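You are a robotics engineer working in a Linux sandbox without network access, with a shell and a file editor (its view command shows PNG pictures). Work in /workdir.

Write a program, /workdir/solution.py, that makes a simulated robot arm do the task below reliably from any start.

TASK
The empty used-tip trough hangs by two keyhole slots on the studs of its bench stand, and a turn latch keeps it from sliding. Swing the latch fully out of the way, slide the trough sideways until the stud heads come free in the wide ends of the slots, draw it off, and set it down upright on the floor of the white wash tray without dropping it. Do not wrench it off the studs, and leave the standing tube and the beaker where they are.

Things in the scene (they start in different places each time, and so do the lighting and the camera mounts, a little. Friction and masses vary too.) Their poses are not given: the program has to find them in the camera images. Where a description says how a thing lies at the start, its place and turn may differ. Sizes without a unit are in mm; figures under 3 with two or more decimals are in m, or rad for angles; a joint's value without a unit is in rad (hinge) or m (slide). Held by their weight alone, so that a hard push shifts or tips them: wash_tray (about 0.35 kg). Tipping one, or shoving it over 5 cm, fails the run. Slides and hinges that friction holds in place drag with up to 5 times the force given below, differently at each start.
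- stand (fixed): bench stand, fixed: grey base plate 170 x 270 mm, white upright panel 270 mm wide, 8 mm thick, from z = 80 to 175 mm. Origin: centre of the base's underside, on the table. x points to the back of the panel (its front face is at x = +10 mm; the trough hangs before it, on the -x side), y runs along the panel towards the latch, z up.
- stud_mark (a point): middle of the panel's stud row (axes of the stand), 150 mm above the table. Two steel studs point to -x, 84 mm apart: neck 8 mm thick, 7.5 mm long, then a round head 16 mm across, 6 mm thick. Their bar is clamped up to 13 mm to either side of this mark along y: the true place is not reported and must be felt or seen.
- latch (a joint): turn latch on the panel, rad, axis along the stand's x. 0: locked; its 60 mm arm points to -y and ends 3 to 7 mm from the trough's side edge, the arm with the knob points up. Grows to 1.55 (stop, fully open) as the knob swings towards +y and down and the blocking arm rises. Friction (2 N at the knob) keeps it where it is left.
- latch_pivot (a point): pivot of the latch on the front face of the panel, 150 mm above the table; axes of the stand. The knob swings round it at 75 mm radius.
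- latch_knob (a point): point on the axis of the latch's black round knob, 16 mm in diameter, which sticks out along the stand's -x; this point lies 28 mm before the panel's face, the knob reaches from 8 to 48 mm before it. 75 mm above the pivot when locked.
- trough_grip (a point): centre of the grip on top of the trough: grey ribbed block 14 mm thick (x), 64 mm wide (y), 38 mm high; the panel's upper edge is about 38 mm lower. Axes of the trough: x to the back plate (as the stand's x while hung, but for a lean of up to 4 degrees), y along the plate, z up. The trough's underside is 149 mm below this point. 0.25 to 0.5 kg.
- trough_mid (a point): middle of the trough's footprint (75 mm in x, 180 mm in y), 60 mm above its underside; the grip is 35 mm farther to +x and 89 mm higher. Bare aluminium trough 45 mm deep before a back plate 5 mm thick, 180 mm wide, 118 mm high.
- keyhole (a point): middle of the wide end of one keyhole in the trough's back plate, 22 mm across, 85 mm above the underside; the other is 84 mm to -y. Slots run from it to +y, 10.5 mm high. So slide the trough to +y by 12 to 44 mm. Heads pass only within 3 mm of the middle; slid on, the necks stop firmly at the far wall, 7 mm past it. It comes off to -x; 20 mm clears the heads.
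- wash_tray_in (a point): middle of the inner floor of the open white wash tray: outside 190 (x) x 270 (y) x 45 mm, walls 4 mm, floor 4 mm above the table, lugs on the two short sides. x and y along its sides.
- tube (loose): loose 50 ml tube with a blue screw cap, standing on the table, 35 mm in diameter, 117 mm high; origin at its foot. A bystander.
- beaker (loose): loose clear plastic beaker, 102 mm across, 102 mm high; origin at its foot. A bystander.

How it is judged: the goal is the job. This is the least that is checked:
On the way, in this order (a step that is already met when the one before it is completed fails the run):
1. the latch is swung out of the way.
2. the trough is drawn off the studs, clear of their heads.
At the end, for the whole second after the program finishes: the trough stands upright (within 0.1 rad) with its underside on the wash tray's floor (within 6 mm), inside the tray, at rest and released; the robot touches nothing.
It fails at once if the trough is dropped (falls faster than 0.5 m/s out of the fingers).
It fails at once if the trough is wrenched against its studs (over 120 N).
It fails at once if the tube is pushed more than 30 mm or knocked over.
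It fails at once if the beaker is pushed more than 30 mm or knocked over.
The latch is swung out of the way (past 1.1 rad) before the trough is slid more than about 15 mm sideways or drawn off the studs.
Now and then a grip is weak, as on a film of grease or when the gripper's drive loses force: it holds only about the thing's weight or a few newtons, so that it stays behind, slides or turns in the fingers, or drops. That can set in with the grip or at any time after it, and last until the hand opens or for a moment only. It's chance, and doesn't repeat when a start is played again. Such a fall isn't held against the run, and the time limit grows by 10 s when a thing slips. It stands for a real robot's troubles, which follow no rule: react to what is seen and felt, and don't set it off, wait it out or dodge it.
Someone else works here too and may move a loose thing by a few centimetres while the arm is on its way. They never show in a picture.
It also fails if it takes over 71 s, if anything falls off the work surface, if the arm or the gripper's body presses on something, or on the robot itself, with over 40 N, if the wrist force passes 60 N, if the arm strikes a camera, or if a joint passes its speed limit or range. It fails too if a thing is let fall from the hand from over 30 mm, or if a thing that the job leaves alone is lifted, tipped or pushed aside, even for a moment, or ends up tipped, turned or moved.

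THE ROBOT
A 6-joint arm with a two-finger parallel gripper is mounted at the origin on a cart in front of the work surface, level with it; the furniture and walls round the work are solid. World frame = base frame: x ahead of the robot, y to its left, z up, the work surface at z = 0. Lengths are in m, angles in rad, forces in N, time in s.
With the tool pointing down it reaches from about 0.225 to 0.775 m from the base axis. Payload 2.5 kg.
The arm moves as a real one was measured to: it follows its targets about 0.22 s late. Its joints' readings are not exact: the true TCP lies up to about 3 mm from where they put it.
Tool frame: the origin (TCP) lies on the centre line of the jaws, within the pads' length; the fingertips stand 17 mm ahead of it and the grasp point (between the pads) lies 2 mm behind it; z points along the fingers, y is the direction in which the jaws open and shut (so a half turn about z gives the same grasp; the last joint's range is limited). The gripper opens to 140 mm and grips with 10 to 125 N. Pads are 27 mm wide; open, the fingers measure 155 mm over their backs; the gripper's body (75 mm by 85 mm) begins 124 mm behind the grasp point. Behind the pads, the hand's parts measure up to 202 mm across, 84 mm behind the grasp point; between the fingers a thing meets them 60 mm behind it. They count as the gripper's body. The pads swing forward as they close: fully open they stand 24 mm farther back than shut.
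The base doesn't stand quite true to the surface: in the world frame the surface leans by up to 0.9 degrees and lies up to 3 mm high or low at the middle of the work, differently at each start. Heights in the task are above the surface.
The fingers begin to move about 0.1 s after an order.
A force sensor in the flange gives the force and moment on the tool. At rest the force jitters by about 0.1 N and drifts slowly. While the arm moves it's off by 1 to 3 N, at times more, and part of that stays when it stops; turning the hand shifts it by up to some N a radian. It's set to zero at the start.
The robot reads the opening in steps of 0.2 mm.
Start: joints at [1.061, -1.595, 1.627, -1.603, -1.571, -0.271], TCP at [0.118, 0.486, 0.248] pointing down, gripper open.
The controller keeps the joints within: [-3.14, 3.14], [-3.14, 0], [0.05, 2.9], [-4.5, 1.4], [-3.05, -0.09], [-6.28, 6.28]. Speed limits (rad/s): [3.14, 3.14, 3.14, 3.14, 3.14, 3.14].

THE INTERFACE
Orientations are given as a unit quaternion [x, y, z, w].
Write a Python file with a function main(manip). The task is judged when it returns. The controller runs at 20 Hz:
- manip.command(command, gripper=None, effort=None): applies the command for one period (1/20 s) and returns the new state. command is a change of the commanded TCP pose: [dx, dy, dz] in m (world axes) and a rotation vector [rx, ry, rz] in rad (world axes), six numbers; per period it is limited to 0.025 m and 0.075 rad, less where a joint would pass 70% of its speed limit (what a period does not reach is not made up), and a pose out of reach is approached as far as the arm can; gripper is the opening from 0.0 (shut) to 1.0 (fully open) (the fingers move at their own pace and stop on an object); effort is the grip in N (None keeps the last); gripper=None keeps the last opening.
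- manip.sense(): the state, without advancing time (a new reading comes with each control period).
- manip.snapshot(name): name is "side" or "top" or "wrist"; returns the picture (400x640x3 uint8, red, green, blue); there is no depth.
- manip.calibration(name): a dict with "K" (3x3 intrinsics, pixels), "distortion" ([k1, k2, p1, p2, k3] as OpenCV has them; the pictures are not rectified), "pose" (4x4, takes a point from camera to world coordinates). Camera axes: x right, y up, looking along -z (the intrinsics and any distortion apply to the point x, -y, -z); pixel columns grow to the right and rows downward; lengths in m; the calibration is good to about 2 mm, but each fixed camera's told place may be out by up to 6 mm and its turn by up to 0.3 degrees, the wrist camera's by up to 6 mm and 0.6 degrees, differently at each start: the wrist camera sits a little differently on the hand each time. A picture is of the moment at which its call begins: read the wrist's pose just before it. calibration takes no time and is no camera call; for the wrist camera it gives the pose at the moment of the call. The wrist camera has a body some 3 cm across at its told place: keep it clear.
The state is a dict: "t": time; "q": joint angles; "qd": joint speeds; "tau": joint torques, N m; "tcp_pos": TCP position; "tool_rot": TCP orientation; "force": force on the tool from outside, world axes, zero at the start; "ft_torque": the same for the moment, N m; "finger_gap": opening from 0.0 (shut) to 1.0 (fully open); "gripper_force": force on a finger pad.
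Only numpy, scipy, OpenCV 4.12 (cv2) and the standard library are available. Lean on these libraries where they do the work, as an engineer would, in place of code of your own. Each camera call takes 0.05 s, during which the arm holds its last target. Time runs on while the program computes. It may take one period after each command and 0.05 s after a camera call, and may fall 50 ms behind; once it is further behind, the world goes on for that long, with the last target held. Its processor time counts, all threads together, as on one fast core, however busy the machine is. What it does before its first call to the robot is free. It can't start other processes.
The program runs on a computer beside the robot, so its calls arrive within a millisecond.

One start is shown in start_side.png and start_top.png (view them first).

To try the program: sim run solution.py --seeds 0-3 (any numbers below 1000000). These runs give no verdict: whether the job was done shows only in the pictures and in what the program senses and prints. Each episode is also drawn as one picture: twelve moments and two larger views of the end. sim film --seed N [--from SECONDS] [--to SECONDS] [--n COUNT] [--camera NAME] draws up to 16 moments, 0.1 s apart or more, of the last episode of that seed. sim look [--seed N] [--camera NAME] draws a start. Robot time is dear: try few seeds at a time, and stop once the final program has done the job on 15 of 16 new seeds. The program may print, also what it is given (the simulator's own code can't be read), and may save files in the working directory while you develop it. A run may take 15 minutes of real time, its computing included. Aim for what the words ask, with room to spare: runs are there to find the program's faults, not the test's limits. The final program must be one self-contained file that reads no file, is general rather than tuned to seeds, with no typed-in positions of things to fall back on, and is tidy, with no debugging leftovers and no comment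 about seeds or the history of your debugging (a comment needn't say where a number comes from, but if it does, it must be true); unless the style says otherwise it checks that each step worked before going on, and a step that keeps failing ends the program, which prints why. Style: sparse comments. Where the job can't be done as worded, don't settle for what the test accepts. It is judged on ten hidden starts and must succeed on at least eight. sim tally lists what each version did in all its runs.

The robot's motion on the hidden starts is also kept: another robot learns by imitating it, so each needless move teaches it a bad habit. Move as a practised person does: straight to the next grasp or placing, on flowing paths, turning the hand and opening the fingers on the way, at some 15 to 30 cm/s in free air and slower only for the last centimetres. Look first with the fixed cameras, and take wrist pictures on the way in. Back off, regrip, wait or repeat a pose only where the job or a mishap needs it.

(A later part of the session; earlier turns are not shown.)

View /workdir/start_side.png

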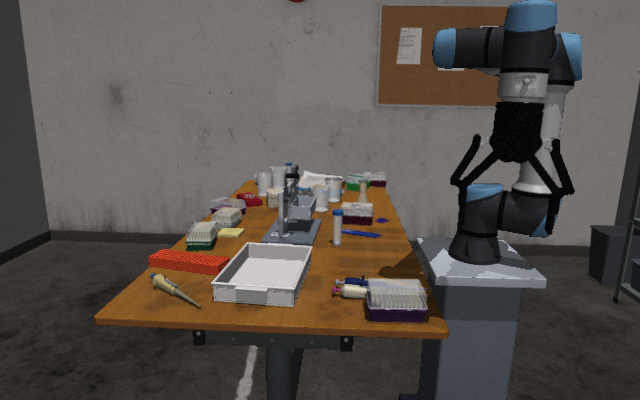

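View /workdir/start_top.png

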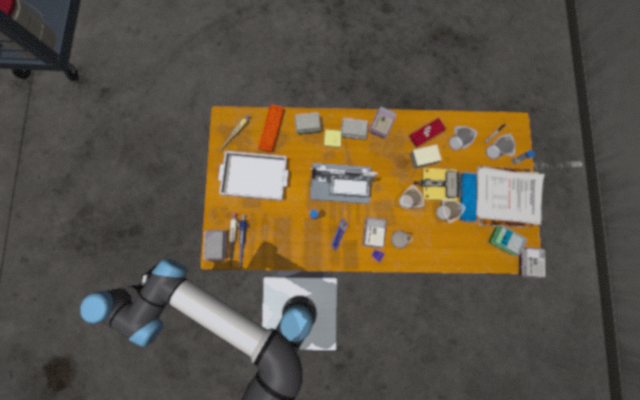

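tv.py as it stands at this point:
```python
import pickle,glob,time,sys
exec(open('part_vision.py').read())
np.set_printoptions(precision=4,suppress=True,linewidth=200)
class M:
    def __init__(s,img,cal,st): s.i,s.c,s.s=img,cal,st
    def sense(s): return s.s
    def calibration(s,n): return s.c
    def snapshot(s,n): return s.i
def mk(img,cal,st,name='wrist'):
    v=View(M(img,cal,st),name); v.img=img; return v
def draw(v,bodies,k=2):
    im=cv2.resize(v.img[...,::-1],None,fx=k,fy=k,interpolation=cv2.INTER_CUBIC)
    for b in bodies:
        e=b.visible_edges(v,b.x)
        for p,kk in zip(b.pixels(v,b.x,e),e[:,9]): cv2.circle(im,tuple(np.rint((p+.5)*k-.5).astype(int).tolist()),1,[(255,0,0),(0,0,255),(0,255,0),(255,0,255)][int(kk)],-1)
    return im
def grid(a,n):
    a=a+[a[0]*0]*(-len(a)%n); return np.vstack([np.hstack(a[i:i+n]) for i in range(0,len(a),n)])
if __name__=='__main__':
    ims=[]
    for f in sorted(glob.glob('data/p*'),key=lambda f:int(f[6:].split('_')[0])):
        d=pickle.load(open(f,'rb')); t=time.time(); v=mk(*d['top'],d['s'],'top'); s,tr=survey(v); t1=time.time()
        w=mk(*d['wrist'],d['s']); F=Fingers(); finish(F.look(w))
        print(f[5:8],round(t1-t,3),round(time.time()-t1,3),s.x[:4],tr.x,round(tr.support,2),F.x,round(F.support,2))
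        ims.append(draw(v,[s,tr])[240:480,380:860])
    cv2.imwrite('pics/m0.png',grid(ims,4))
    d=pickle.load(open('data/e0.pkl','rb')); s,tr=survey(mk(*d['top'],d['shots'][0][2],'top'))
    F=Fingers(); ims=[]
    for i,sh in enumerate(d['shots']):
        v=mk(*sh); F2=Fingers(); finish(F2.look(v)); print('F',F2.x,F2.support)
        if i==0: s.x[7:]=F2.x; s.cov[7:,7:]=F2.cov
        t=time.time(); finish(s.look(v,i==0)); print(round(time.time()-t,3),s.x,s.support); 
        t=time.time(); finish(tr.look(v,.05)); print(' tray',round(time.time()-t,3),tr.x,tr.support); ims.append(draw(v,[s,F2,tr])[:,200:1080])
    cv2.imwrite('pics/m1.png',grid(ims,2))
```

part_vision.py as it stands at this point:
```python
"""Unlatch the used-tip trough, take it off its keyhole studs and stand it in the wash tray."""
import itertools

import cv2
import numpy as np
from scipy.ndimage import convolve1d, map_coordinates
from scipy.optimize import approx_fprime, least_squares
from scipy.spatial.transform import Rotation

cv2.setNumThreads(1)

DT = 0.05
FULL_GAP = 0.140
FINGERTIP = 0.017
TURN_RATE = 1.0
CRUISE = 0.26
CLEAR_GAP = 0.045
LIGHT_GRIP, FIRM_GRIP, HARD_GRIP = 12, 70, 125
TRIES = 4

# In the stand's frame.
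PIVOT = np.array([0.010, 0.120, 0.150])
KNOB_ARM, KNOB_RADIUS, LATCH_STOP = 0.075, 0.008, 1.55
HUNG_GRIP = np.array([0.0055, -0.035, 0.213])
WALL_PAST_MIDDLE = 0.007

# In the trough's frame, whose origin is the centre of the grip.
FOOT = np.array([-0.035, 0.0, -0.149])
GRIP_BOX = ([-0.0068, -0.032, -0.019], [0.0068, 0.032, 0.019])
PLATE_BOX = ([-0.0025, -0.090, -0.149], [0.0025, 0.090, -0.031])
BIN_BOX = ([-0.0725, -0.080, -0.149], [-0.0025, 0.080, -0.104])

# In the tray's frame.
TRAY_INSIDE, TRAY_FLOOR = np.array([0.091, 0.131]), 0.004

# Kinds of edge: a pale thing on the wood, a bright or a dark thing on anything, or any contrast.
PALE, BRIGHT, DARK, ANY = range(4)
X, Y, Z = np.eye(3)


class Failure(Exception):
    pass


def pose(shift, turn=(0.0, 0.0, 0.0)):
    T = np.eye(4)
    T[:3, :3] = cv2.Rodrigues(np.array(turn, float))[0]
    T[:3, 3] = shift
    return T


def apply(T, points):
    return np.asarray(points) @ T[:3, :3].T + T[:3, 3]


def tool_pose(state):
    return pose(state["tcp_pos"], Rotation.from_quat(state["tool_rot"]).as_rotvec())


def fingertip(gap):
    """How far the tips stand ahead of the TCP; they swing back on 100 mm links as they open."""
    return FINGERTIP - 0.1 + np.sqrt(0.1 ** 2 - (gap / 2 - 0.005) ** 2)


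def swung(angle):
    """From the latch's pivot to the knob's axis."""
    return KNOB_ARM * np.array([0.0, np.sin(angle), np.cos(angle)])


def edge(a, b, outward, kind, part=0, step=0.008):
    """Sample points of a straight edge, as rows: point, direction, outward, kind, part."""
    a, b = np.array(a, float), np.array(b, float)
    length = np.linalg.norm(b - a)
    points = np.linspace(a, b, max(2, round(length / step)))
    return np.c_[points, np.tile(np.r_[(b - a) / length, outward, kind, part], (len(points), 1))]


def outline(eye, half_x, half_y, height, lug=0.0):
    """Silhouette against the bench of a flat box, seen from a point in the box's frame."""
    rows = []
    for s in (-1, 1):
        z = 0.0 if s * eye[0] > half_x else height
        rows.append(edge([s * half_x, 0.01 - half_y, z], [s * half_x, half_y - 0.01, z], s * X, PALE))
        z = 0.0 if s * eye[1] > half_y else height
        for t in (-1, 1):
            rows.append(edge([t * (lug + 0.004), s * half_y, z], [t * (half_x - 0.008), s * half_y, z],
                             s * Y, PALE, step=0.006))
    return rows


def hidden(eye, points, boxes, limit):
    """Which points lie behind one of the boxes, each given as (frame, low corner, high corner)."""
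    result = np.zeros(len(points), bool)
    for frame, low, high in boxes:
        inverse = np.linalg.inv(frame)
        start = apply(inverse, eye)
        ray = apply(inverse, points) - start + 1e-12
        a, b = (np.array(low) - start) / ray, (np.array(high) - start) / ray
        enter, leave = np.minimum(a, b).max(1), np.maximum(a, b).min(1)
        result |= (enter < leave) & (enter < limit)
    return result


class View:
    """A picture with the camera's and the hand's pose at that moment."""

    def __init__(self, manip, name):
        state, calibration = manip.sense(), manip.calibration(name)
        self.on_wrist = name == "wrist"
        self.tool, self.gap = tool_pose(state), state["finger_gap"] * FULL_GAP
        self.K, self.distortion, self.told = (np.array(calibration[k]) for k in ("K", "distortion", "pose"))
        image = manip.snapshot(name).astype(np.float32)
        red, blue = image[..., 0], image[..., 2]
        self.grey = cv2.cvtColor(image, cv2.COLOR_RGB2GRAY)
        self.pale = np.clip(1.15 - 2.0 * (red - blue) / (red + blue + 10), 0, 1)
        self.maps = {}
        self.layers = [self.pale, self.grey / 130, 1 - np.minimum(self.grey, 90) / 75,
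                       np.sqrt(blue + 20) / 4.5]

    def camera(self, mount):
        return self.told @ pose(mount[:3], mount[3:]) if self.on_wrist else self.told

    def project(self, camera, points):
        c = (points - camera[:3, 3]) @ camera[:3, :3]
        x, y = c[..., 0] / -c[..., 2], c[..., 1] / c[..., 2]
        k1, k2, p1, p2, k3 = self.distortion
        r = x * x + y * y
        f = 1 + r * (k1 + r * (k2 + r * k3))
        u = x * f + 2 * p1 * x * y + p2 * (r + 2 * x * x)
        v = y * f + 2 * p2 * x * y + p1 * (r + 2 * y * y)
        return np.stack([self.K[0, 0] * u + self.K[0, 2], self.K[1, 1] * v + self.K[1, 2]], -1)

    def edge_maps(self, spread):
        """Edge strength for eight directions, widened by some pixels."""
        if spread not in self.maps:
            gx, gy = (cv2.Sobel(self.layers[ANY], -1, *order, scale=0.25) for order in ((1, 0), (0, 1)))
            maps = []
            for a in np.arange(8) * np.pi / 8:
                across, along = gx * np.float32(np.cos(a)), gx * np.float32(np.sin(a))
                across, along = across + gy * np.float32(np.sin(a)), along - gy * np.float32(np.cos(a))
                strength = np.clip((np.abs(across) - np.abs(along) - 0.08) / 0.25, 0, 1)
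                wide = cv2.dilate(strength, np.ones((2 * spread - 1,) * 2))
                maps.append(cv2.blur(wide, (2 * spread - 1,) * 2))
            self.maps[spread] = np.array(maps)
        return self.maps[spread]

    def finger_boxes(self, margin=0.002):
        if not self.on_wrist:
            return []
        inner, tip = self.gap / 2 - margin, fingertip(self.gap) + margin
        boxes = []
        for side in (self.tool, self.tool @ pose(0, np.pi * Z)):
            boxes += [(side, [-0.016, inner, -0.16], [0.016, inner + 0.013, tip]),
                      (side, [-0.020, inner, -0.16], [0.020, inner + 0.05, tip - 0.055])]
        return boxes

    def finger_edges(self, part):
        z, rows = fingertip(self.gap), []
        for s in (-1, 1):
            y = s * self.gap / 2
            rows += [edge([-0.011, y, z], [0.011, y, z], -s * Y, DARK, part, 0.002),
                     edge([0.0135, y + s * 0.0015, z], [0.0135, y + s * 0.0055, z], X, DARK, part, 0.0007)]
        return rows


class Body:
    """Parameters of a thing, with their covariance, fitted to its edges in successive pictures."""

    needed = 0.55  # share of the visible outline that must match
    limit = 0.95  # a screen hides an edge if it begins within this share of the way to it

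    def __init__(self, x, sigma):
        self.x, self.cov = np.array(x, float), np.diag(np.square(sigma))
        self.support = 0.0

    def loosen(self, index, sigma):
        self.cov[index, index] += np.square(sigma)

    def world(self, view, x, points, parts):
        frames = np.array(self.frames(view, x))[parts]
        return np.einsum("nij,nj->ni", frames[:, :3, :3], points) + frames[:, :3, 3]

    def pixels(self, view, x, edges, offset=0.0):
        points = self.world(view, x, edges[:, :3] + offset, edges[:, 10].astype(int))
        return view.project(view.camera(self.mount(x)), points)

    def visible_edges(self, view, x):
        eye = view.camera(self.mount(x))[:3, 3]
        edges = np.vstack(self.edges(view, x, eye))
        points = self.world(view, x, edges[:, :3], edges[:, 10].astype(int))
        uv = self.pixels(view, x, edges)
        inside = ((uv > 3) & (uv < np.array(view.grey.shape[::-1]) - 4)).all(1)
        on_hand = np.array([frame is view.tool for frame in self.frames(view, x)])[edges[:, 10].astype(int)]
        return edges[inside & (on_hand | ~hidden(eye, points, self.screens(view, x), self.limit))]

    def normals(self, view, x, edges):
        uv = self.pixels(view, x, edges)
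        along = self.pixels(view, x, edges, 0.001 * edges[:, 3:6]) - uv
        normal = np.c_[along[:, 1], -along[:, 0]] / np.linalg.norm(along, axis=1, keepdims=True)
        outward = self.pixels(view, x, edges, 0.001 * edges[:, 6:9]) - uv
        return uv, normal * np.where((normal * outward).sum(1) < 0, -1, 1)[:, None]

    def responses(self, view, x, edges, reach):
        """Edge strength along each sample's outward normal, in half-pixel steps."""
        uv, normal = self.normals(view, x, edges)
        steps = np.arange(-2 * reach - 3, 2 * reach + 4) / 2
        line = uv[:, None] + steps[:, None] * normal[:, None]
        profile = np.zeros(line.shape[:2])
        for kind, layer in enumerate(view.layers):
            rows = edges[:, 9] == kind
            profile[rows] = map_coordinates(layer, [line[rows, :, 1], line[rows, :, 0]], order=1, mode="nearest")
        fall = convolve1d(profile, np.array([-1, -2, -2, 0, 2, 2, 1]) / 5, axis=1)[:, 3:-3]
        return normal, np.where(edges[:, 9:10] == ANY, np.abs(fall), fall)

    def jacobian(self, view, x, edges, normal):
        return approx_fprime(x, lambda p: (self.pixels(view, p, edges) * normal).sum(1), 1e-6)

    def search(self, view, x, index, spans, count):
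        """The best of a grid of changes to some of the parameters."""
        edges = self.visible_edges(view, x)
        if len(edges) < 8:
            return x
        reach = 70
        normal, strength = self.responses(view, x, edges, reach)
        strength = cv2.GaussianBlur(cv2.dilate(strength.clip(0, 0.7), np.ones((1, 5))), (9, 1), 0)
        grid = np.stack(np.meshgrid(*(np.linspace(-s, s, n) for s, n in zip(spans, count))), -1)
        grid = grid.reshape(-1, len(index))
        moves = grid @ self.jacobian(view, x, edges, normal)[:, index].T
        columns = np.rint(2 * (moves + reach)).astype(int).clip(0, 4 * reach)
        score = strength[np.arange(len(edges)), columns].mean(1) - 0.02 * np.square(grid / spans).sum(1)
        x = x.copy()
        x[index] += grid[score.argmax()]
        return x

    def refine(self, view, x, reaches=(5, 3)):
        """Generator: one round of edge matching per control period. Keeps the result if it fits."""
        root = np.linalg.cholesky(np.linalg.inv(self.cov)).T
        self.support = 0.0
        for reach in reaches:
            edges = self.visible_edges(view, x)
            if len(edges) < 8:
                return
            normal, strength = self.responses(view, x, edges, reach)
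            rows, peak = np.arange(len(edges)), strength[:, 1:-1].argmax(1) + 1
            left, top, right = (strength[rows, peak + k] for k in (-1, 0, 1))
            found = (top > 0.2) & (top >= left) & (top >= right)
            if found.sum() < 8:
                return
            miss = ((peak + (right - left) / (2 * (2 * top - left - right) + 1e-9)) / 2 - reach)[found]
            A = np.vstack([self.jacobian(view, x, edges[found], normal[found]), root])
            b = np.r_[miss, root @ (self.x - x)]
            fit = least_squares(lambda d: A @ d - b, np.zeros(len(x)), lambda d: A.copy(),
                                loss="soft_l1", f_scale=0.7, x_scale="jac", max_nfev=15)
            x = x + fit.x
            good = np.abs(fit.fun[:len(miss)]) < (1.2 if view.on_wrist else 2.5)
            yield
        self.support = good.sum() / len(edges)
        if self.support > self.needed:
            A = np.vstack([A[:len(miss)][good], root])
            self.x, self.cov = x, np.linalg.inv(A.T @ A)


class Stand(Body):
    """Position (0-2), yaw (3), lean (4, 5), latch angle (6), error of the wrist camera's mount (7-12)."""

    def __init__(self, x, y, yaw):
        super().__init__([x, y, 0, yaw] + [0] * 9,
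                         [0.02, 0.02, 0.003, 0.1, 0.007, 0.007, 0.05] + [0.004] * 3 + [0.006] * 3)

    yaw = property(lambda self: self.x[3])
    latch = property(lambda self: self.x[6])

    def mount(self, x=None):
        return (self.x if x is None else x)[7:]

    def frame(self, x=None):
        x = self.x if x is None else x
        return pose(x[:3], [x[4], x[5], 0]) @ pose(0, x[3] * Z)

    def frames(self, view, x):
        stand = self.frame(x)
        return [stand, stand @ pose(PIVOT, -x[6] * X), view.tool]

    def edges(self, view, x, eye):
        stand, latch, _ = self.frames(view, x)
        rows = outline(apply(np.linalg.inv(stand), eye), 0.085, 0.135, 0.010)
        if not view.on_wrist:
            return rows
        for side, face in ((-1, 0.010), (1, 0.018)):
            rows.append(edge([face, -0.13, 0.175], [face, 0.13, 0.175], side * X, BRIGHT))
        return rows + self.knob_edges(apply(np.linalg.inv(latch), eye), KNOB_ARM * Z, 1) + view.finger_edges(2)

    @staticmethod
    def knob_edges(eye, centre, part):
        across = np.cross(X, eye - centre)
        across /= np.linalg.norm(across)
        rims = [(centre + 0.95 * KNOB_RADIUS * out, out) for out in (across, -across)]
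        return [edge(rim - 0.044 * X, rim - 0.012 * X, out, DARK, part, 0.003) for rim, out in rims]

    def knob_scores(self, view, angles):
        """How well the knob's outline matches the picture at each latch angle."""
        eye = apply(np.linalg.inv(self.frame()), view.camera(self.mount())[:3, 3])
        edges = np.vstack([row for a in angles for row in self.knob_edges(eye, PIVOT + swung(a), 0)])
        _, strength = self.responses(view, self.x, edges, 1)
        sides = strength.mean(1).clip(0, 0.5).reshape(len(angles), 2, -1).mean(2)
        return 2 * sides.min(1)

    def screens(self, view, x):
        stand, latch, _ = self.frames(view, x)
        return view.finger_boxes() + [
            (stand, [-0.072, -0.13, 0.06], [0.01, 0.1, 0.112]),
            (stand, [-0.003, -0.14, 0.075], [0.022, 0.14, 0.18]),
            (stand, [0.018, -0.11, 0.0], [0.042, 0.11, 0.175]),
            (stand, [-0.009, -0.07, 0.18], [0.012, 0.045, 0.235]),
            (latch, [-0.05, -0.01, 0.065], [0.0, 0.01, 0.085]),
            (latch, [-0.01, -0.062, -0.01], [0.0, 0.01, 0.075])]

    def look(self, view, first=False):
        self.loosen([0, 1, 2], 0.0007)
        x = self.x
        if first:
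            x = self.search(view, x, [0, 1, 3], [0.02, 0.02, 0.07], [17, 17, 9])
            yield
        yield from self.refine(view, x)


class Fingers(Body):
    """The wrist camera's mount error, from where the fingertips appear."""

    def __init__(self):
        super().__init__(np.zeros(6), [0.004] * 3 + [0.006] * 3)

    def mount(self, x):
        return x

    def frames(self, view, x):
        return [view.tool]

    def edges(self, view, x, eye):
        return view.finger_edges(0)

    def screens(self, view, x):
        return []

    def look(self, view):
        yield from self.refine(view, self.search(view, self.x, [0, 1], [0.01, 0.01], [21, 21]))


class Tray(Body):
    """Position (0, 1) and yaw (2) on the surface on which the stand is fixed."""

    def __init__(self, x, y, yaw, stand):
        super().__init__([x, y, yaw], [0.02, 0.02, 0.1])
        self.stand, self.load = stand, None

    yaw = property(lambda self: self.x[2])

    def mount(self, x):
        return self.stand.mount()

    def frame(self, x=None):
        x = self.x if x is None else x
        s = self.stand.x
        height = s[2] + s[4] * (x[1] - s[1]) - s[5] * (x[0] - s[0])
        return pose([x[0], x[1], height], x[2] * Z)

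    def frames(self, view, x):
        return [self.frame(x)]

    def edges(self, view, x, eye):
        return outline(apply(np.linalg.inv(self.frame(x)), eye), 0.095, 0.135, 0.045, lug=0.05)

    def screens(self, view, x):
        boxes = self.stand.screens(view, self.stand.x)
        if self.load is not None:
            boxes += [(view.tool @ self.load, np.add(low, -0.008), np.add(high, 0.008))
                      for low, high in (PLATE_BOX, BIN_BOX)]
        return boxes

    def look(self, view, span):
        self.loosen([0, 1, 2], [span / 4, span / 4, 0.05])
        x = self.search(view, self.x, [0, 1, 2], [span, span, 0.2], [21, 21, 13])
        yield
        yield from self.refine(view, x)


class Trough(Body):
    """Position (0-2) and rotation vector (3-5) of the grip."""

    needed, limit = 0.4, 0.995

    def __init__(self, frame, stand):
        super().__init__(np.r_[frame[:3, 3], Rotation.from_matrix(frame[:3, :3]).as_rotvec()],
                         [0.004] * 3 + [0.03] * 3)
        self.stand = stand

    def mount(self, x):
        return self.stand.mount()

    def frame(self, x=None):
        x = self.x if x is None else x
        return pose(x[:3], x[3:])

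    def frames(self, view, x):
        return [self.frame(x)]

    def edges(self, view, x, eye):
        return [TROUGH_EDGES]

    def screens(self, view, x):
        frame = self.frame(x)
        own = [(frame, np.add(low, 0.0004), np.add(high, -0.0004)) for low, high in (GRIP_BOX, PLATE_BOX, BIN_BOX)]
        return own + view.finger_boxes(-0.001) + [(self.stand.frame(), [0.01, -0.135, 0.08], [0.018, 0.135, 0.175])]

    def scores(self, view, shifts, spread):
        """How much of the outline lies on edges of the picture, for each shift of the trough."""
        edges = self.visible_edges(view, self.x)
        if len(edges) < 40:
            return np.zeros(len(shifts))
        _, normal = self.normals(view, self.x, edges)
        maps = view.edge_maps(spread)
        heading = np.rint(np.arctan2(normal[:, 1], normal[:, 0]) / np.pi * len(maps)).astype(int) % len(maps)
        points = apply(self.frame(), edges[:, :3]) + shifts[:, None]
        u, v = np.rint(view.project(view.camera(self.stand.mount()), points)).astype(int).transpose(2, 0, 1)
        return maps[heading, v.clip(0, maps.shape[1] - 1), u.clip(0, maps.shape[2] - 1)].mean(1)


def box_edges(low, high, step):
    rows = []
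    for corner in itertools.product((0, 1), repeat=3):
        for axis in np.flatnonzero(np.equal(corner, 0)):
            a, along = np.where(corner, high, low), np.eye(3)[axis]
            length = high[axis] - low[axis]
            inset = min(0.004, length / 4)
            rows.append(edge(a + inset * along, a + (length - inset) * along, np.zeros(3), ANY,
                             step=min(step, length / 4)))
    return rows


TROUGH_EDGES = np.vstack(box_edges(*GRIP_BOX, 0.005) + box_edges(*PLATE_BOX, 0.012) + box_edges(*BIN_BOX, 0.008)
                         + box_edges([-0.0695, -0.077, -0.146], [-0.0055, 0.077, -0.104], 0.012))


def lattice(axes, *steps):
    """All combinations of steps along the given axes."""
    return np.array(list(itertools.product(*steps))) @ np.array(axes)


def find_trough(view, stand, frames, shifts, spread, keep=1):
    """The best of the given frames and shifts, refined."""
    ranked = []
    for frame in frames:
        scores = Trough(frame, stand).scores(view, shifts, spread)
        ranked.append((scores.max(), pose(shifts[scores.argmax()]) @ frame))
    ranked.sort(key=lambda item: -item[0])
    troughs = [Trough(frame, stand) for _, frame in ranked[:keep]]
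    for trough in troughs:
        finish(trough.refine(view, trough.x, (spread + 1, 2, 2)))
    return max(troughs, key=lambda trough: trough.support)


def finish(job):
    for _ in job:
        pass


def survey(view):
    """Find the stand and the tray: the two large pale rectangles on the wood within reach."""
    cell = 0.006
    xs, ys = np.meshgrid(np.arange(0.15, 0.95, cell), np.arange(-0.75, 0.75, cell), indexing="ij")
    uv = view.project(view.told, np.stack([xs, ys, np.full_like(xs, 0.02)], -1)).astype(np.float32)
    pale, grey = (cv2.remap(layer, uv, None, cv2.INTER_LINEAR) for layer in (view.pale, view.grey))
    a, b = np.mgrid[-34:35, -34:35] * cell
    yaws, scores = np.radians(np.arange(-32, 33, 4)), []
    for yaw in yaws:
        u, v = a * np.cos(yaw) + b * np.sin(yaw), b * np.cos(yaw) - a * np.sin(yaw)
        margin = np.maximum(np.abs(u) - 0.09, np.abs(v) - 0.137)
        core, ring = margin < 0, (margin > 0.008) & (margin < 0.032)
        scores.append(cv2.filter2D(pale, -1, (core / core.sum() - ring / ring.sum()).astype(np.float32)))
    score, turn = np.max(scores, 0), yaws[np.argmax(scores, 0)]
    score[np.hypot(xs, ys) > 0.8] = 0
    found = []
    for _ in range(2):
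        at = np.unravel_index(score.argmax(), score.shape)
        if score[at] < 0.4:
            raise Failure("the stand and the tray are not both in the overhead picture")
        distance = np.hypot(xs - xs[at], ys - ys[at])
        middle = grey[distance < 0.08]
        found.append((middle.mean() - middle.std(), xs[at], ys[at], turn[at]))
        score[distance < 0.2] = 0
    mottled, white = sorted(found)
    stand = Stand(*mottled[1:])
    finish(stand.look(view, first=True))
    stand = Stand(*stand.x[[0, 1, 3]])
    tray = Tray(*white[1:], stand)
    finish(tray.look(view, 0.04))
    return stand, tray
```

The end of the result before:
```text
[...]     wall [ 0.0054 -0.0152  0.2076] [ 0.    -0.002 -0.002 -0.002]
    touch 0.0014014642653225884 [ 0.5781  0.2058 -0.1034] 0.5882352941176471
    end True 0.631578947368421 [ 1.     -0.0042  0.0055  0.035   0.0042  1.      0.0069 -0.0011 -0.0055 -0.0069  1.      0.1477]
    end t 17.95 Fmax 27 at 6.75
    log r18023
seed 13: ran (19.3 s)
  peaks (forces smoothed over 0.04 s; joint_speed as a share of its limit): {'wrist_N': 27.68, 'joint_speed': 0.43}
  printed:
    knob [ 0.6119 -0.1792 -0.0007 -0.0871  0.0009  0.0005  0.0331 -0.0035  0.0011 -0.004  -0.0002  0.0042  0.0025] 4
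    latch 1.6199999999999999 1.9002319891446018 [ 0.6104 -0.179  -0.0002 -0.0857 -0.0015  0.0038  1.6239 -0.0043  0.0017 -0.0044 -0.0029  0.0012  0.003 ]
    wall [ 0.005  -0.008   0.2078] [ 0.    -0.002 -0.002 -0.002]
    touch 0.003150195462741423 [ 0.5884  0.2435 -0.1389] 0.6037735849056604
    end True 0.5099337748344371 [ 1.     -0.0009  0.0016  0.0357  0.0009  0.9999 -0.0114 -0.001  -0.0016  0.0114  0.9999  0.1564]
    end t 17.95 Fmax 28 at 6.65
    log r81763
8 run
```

```bash
cd /workdir; cat > t2.py <<'E'
from tv import *
d=pickle.load(open('data/r53128.pkl','rb')); V=[mk(*s) for s in d['shots']]
s,tr=survey(V[0]); F=Fingers(); finish(F.look(V[1])); s.x[7:]=F.x; s.cov[7:,7:]=F.cov; print(s.x,F.support)
ims=[draw(V[1],[F])[:,200:1080]]
for i in range(2,5):
    finish(s.look(V[i],i==2)); print(s.x,s.support); ims.append(draw(V[i],[s])[:,400:1280])
d=pickle.load(open('data/r63176.pkl','rb')); V=[mk(*s) for s in d['shots']]
s,tr=survey(V[0]); F=Fingers(); finish(F.look(V[1])); s.x[7:]=F.x; s.cov[7:,7:]=F.cov
for i in range(2,5): finish(s.look(V[i],i==2))
tr.load=pose(0,np.pi*X)@pose(0,-np.pi/2*Z)@pose([0,0,.007])
for v in V[-7:]:
    finish(tr.look(v,.05)); print(tr.x,tr.support)
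    if v in(V[-5],V[-2]): ims.append(draw(v,[tr])[:,200:1080])
cv2.imwrite('pics/m0.png',grid(ims,2))
E
python3 t2.py
```

View /workdir/pics/m0.png

```text
[ 0.5644  0.1654  0.     -0.0439  0.      0.      0.     -0.004   0.0029 -0.001   0.0006  0.0006 -0.0042] 0.6176470588235294
[ 0.5672  0.1736 -0.0003 -0.0406 -0.0031 -0.0195  0.     -0.002   0.0029 -0.0067 -0.0017  0.0017 -0.0038] 0.7933884297520661
[ 0.5673  0.174   0.0006 -0.041  -0.0018 -0.0197 -0.     -0.0023  0.0029 -0.0064 -0.0018  0.0007 -0.0034] 0.7702702702702703
[ 0.5677  0.1734  0.0008 -0.0387  0.0009 -0.0423 -0.     -0.0035  0.0031 -0.0064 -0.0025 -0.0042 -0.0034] 0.660377358490566
[0.5449 0.2759 0.0861] 0.0
[0.5449 0.2759 0.0861] 0.0
[0.5442 0.2694 0.1053] 0.6792452830188679
[0.5437 0.2793 0.1065] 0.8478260869565217
[0.5439 0.2793 0.1063] 0.5862068965517241
[0.5441 0.2794 0.1062] 0.5961538461538461
[0.544  0.2793 0.1061] 0.5740740740740741
```

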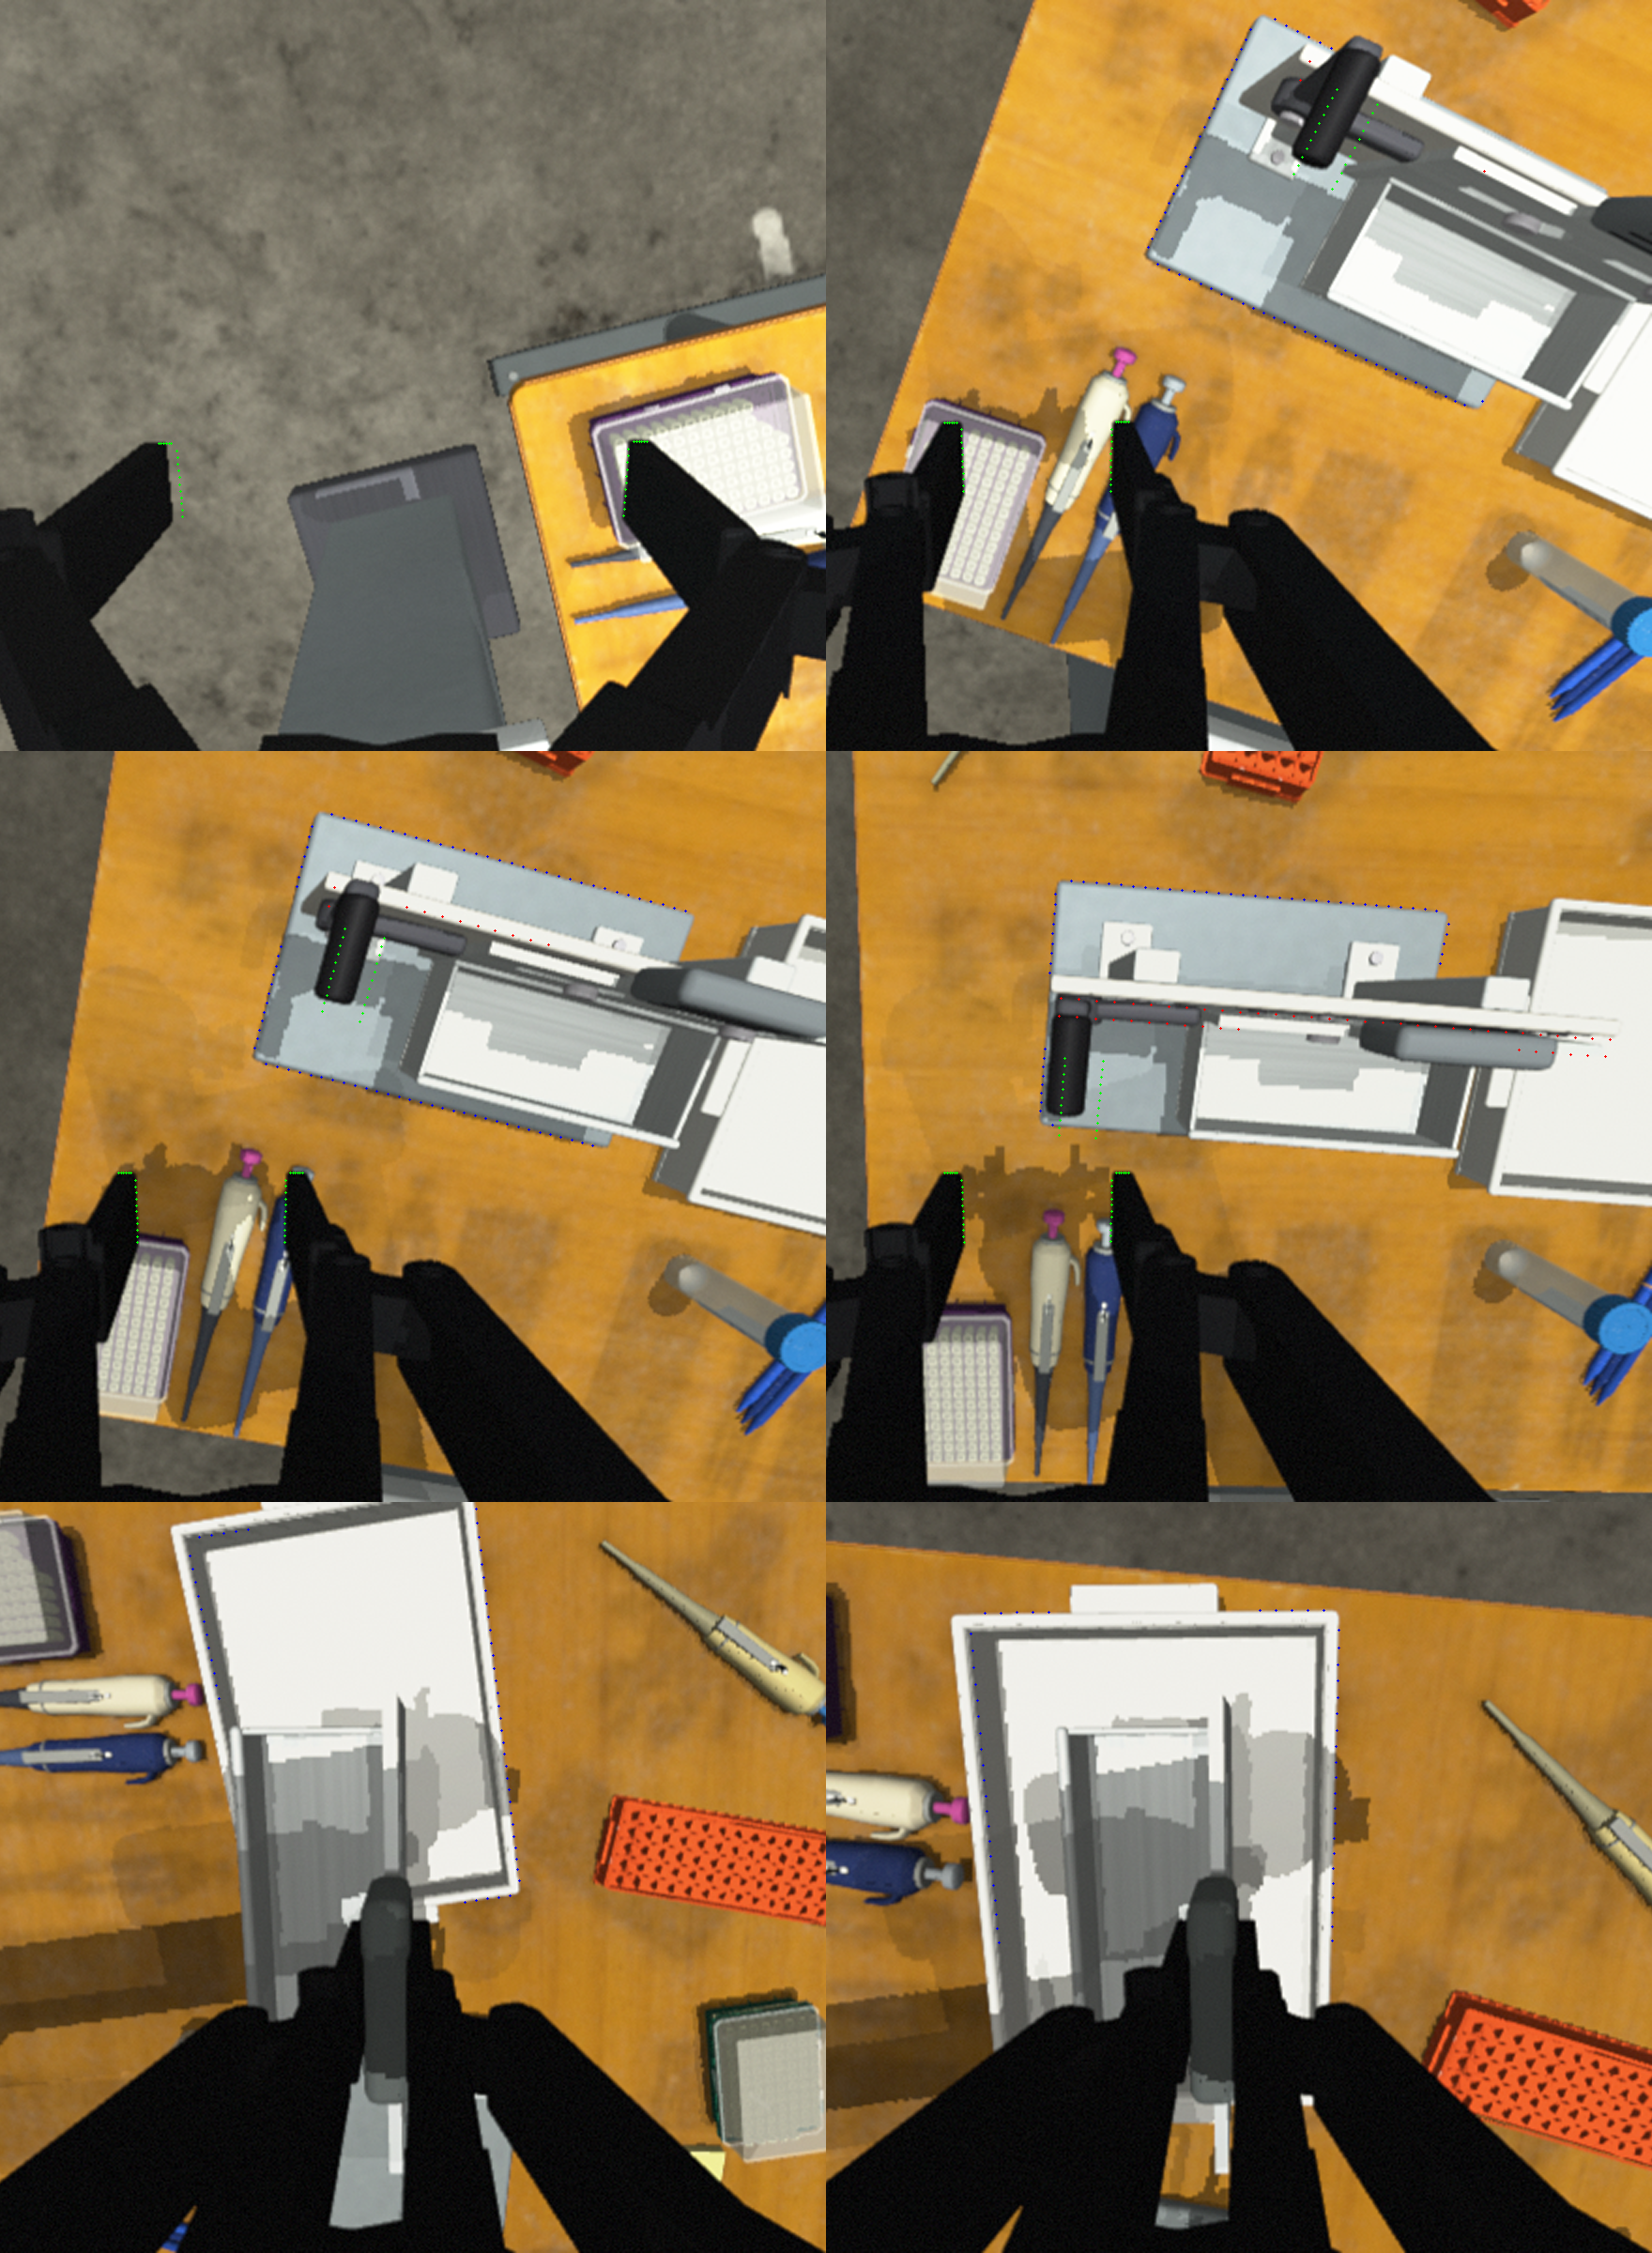

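```bash
cd /workdir; python3 - <<'E'
s=open('part_vision.py').read()
s=s.replace("self.search(view, self.x, [0, 1], [0.01, 0.01], [21, 21])","self.search(view, self.x, [0, 1, 2], [0.01] * 3, [21, 21, 11])")
s=s.replace('''            (stand, [-0.009, -0.07, 0.18], [0.012, 0.045, 0.235]),''','''            (stand, [-0.009, -0.07, 0.18], [0.012, 0.0, 0.235]),''')
s=s.replace('''            (latch, [-0.01, -0.062, -0.01], [0.0, 0.01, 0.075])]''','''            (latch, [-0.01, -0.062, -0.009], [0.0, 0.009, 0.009]),
            (latch, [-0.01, -0.009, 0.0], [0.0, 0.009, 0.075])]''')
s=s.replace('''            yield
        yield from self.refine(view, x)


class Fingers''','''            yield
            if view.on_wrist:
                x = self.search(view, x, [0, 1, 4, 5], [0.004, 0.004, 0.03, 0.03], [5, 5, 13, 13])
                x = self.search(view, x, [6], [0.1], [15])
                yield
        yield from self.refine(view, x)

    def agreement(self, edges, good):
        """The base, the knob and the fingers must each match; the panel's top is often in shade."""
        groups = [(edges[:, 10] == part) & (edges[:, 9] != BRIGHT) for part in range(3)]
        return min((good[group].mean() for group in groups if group.sum() >= 8), default=0.0)


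class Fingers''')
s=s.replace('''            fit = least_squares(lambda d: A @ d - b, np.zeros(len(x)), lambda d: A.copy(),
                                loss="soft_l1", f_scale=0.7, x_scale="jac", max_nfev=15)
            x = x + fit.x
            good = np.abs(fit.fun[:len(miss)]) < (1.2 if view.on_wrist else 2.5)
            yield
        self.support = good.sum() / len(edges)
        if self.support > self.needed:
            A = np.vstack([A[:len(miss)][good], root])
''','''            fit = least_squares(lambda d: A @ d - b, np.zeros(len(x)), lambda d: A.copy(),
                                loss=outlier_loss(len(miss)), x_scale="jac", max_nfev=15)
            x = x + fit.x
            good = np.zeros(len(edges), bool)
            good[found] = np.abs(fit.fun[:len(miss)]) < (1.3 if view.on_wrist else 2.5)
            yield
        self.support = self.agreement(edges, good)
        if self.support > self.needed:
            A = np.vstack([A[:len(miss)][good[found]], root])
''')
s=s.replace('''    def refine(self''','''    def agreement(self, edges, good):
        return good.mean()

    def refine(self''')
s=s.replace('''class View:''','''def outlier_loss(count):
    """Soft L1 on the first residuals (edges, in pixels) and squares on the rest (the prior)."""
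    def loss(z):
        root = np.sqrt(1 + 2 * z)
        rho = np.array([root - 1, 1 / root, -1 / root ** 3])
        rho[0, count:], rho[1, count:], rho[2, count:] = z[count:], 1, 0
        return rho
    return loss


class View:''')
s=s.replace("0.095, 0.135, 0.045, lug=0.05)","0.099, 0.139, 0.045, lug=0.05)")
open('part_vision.py','w').write(s)
E
cat > t3.py <<'E'
from tv import *
rng=np.random.default_rng(0)
for f in sorted(glob.glob('data/r*')):
    d=pickle.load(open(f,'rb')); V=[mk(*s) for s in d['shots']]; L=d['log']
    tc=[r['t'] for (c,g,e,r) in L if g==0][0]; t2=([r['t'] for (c,g,e,r) in L if g==0 and e>50]+[99])[0]
    K=[];G=[];sup=[]
    for trial in range(4):
        s,tr=survey(V[0]); F=Fingers(); finish(F.look(V[1])); s.x[7:]=F.x; s.cov[7:,7:]=F.cov
        if trial: s.x[[0,1,3]]+=rng.uniform(-1,1,3)*[.006,.006,.02]
        n=0; ang=np.arange(0,1.66,.03); sc=0*ang; ss=[]; la=[]
        for v in V[2:]:
            t=d['shots'][V.index(v)][2]['t']
            if t>t2: break
            if t>tc and len(la)<4:
                q=s.knob_scores(v,ang); sc+=q; s.x[6]=ang[sc.argmax()]; s.loosen([6],.1); la.append((ang[q.argmax()],q.max()))
            finish(s.look(v,n==0)); n+=s.support>s.needed; ss.append(s.support)
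            if t<tc: k=apply(s.frame(),PIVOT+swung(s.x[6])-.031*X); a=s.x[6]
        K.append(k);G.append(apply(s.frame(),HUNG_GRIP))
        if trial==0: print(f[5:],'F%.2f'%F.support,np.round(ss,2),'a0 %.3f'%a,s.x[4:7],'\n    latch',np.round(la,2).ravel())
    tr.load=pose(0,np.pi*X)@pose(0,-np.pi/2*Z)@pose([0,0,.007]); ts=[]
    for v in V[-7:]:
        if v.on_wrist: finish(tr.look(v,.05)); ts.append(tr.support)
    print('    spread',np.ptp(K,0)*1000,np.ptp(G,0)*1000,'tray',np.round(ts,2))
E
OMP_NUM_THREADS=1 python3 t3.py; OMP_NUM_THREADS=1 python3 tv.py | head -16 | cut -c 50-
```

```text
r18023.pkl F1.00 [1. 1. 1. 1. 1. 1. 1. 1. 1.] a0 0.043 [-0.0091 -0.0099  1.5736] 
    latch [1.62 0.96 1.44 0.92 1.59 0.92 1.59 0.98]
    spread [0.0047 0.0038 0.0074] [0.0018 0.01   0.0057] tray [0. 0. 1. 1. 1. 1. 1.]
r21616.pkl F1.00 [0.95 1.   1.   1.   1.   1.   0.97 1.   1.   1.   1.   1.   1.  ] a0 0.060 [0.0123 0.0008 1.5418] 
    latch [1.38 0.9  1.44 0.97 1.44 0.98 1.41 0.98]
    spread [0.0047 0.0068 0.0418] [0.0024 0.0073 0.0149] tray [1. 1. 1. 1. 1. 1.]
r31181.pkl F0.71 [1.   1.   1.   1.   1.   1.   1.   1.   0.91 0.82 0.95 0.48 1.  ] a0 0.037 [-0.0007  0.0153  1.4041] 
    latch [1.41 0.72 1.47 0.72 1.47 0.7  1.38 0.59]
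    spread [0.0022 0.0017 0.0055] [0.0022 0.0158 0.0016] tray [1.   1.   1.   1.   0.96 1.  ]
r41844.pkl F1.00 [0.82 0.95 1.   1.   0.95 0.86 0.32 0.   0.   1.  ] a0 0.075 [-0.0094  0.0056  1.615 ] 
    latch [1.65 0.4  1.62 0.32 1.62 0.17 1.59 0.04]
    spread [0.0028 0.0001 0.0048] [0.0006 0.0058 0.0015] tray [0.   0.   0.97 0.98 0.95 0.95 0.95]
r42508.pkl F1.00 [0.   0.5  0.95 0.86 0.5  0.45 0.41 1.  ] a0 0.069 [-0.0048 -0.0063  1.5807] 
    latch [1.38 0.59 1.65 0.37 1.65 0.27 1.65 0.15]
    spread [0.0055 0.0041 0.0105] [0.0039 0.0086 0.007 ] tray [0.   0.   1.   1.   0.89 0.53 0.97]
r48133.pkl F1.00 [1.   1.   1.   1.   1.   1.   1.   0.91 0.95 1.   1.   1.   1.  ] a0 0.078 [ 0.0049 -0.0111  1.5304] 
    latch [1.35 0.62 1.44 0.73 1.41 0.75 1.38 0.72]
    spread [0.0049 0.0043 0.017 ] [0.0015 0.0044 0.0036] tray [0.73 0.81 0.82 0.8  0.8  1.  ]
r53128.pkl F1.00 [0.73 0.95 1.   1.   1.   1.   1.   1.   0.98] a0 0.072 [-0.0016  0.0063  1.605 ] 
    latch [1.62 1.   1.5  1.   1.56 1.   1.59 0.99]
    spread [0.0023 0.0008 0.0067] [0.0004 0.007  0.0022] tray [1. 1. 1. 1. 1. 0. 1.]
r57418.pkl F1.00 [1.   1.   1.   1.   1.   0.95 1.   1.   1.   0.97 1.   1.   0.98 1.  ] a0 -0.002 [ 0.0042 -0.0016  1.6141] 
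    latch [1.38 0.74 1.5  0.99 1.62 0.92 1.62 0.92]
    spread [0.0062 0.0018 0.0052] [0.0027 0.0193 0.0047] tray [1.   1.   1.   1.   1.   0.98]
r610.pkl F1.00 [0.77 1.   0.97 1.   1.   1.   0.94 1.   1.   1.   1.   1.   1.  ] a0 0.032 [-0.0096  0.0047  1.6154] 
    latch [1.65 0.72 1.53 0.69 1.59 0.66 1.59 0.65]
    spread [0.0031 0.0039 0.0157] [0.0034 0.0103 0.0117] tray [1.   1.   1.   1.   0.92 0.95]
r63176.pkl F1.00 [0.95 0.95 1.   1.   1.   0.95 0.95 1.   1.   1.  ] a0 0.033 [ 0.0031 -0.0085  1.6043] 
    latch [1.38 0.71 1.41 0.79 1.59 0.94 1.62 0.88]
    spread [0.0019 0.0027 0.0136] [0.0016 0.0149 0.0099] tray [0.   0.   1.   0.98 0.98 0.95 0.88]
r75204.pkl F1.00 [0.86 1.   1.   1.   1.   0.95 0.95 0.95 0.95 1.   0.91 1.   1.   1.  ] a0 0.043 [ 0.0039 -0.0048  1.6308] 
    latch [1.41 0.77 1.62 0.88 1.65 0.84 1.65 0.83]
    spread [0.0042 0.0019 0.0058] [0.0012 0.0078 0.0036] tray [1.   1.   1.   0.98 0.67 0.97]
r81763.pkl F1.00 [0.86 0.95 1.   1.   1.   1.   1.   1.   0.98] a0 0.034 [-0.0022  0.0049  1.6176] 
    latch [1.44 0.68 1.41 0.65 1.62 0.7  1.62 0.65]
    spread [0.0068 0.0012 0.034 ] [0.0026 0.0123 0.0073] tray [0. 0. 1. 1. 1. 1. 1.]
r82699.pkl F1.00 [0.73 0.91 1.   1.   0.95 1.   1.   1.   1.  ] a0 0.039 [-0.0058 -0.0005  1.6025] 
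    latch [1.56 0.98 1.59 0.96 1.59 0.94 1.59 0.7 ]
    spread [0.0029 0.002  0.0065] [0.0023 0.0134 0.0058] tray [0. 0. 1. 1. 1. 1. 1.]
r94383.pkl F1.00 [1.   1.   1.   1.   1.   0.91 1.   1.   1.  ] a0 0.049 [0.0014 0.0077 1.5858] 
    latch [1.38 0.84 1.56 0.94 1.56 0.85 1.56 0.84]
    spread [0.0037 0.0042 0.0123] [0.0018 0.0104 0.0066] tray [0. 0. 1. 1. 1. 1. 1.]
 [ 0.5589 -0.1997  0.0627] 1.0 [-0.0022  0.0043 -0.0023  0.0017  0.0006 -0.0035] 1.0
[ 0.5684  0.0896 -0.0305] 1.0 [ 0.0027  0.0035 -0.0015  0.0016 -0.0015 -0.0006] 0.65
[ 0.5963  0.2449 -0.099 ] 1.0 [-0.001   0.0013 -0.0043  0.0007  0.0003  0.001 ] 1.0
 [ 0.5712 -0.2024 -0.138 ] 1.0 [-0.0021  0.0048  0.0007  0.0016  0.0013  0.0052] 1.0
[ 0.5592  0.2531 -0.1404] 1.0 [-0.0024 -0.0035 -0.0004 -0.0018  0.0012  0.0032] 1.0
[ 0.5754 -0.2957 -0.1024] 1.0 [-0.001  -0.0012  0.0025 -0.0009  0.     -0.0033] 1.0
[ 0.5503 -0.1484 -0.0471] 1.0 [-0.0025  0.0024 -0.0056  0.001   0.0005 -0.0035] 1.0
[0.545  0.2769 0.0943] 0.99 [ 0.0002  0.0016 -0.0026  0.0008 -0.0006 -0.0033] 1.0
928 -0.203  -0.0376] 1.0 [ 0.0004  0.0025 -0.0023  0.0012  0.0002  0.0075] 1.0
[0.569  0.2034 0.124 ] 1.0 [-0.0034  0.001  -0.003   0.0003  0.0017  0.0024] 1.0
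[0.5751 0.1082 0.1052] 1.0 [ 0.0027  0.0031  0.0021  0.0012 -0.0016 -0.0024] 1.0
[ 0.544  -0.2859 -0.1089] 1.0 [-0.0032  0.0048  0.0019  0.0016  0.0019  0.0044] 1.0
 [ 0.578   0.2067 -0.1162] 1.0 [-0.0004  0.0003 -0.0058  0.0002 -0.0001  0.0021] 1.0
 0.5997  0.2419 -0.1521] 1.0 [-0.0042  0.0015 -0.0041  0.0007  0.0022  0.0027] 1.0
 [0.5305 0.2684 0.0681] 0.99 [-0.0021  0.0032 -0.0019  0.0014  0.0011  0.0029] 1.0
 [ 0.5654 -0.1417 -0.0487] 1.0 [ 0.0041  0.0016 -0.0052  0.001  -0.0024 -0.0006] 1.0
```

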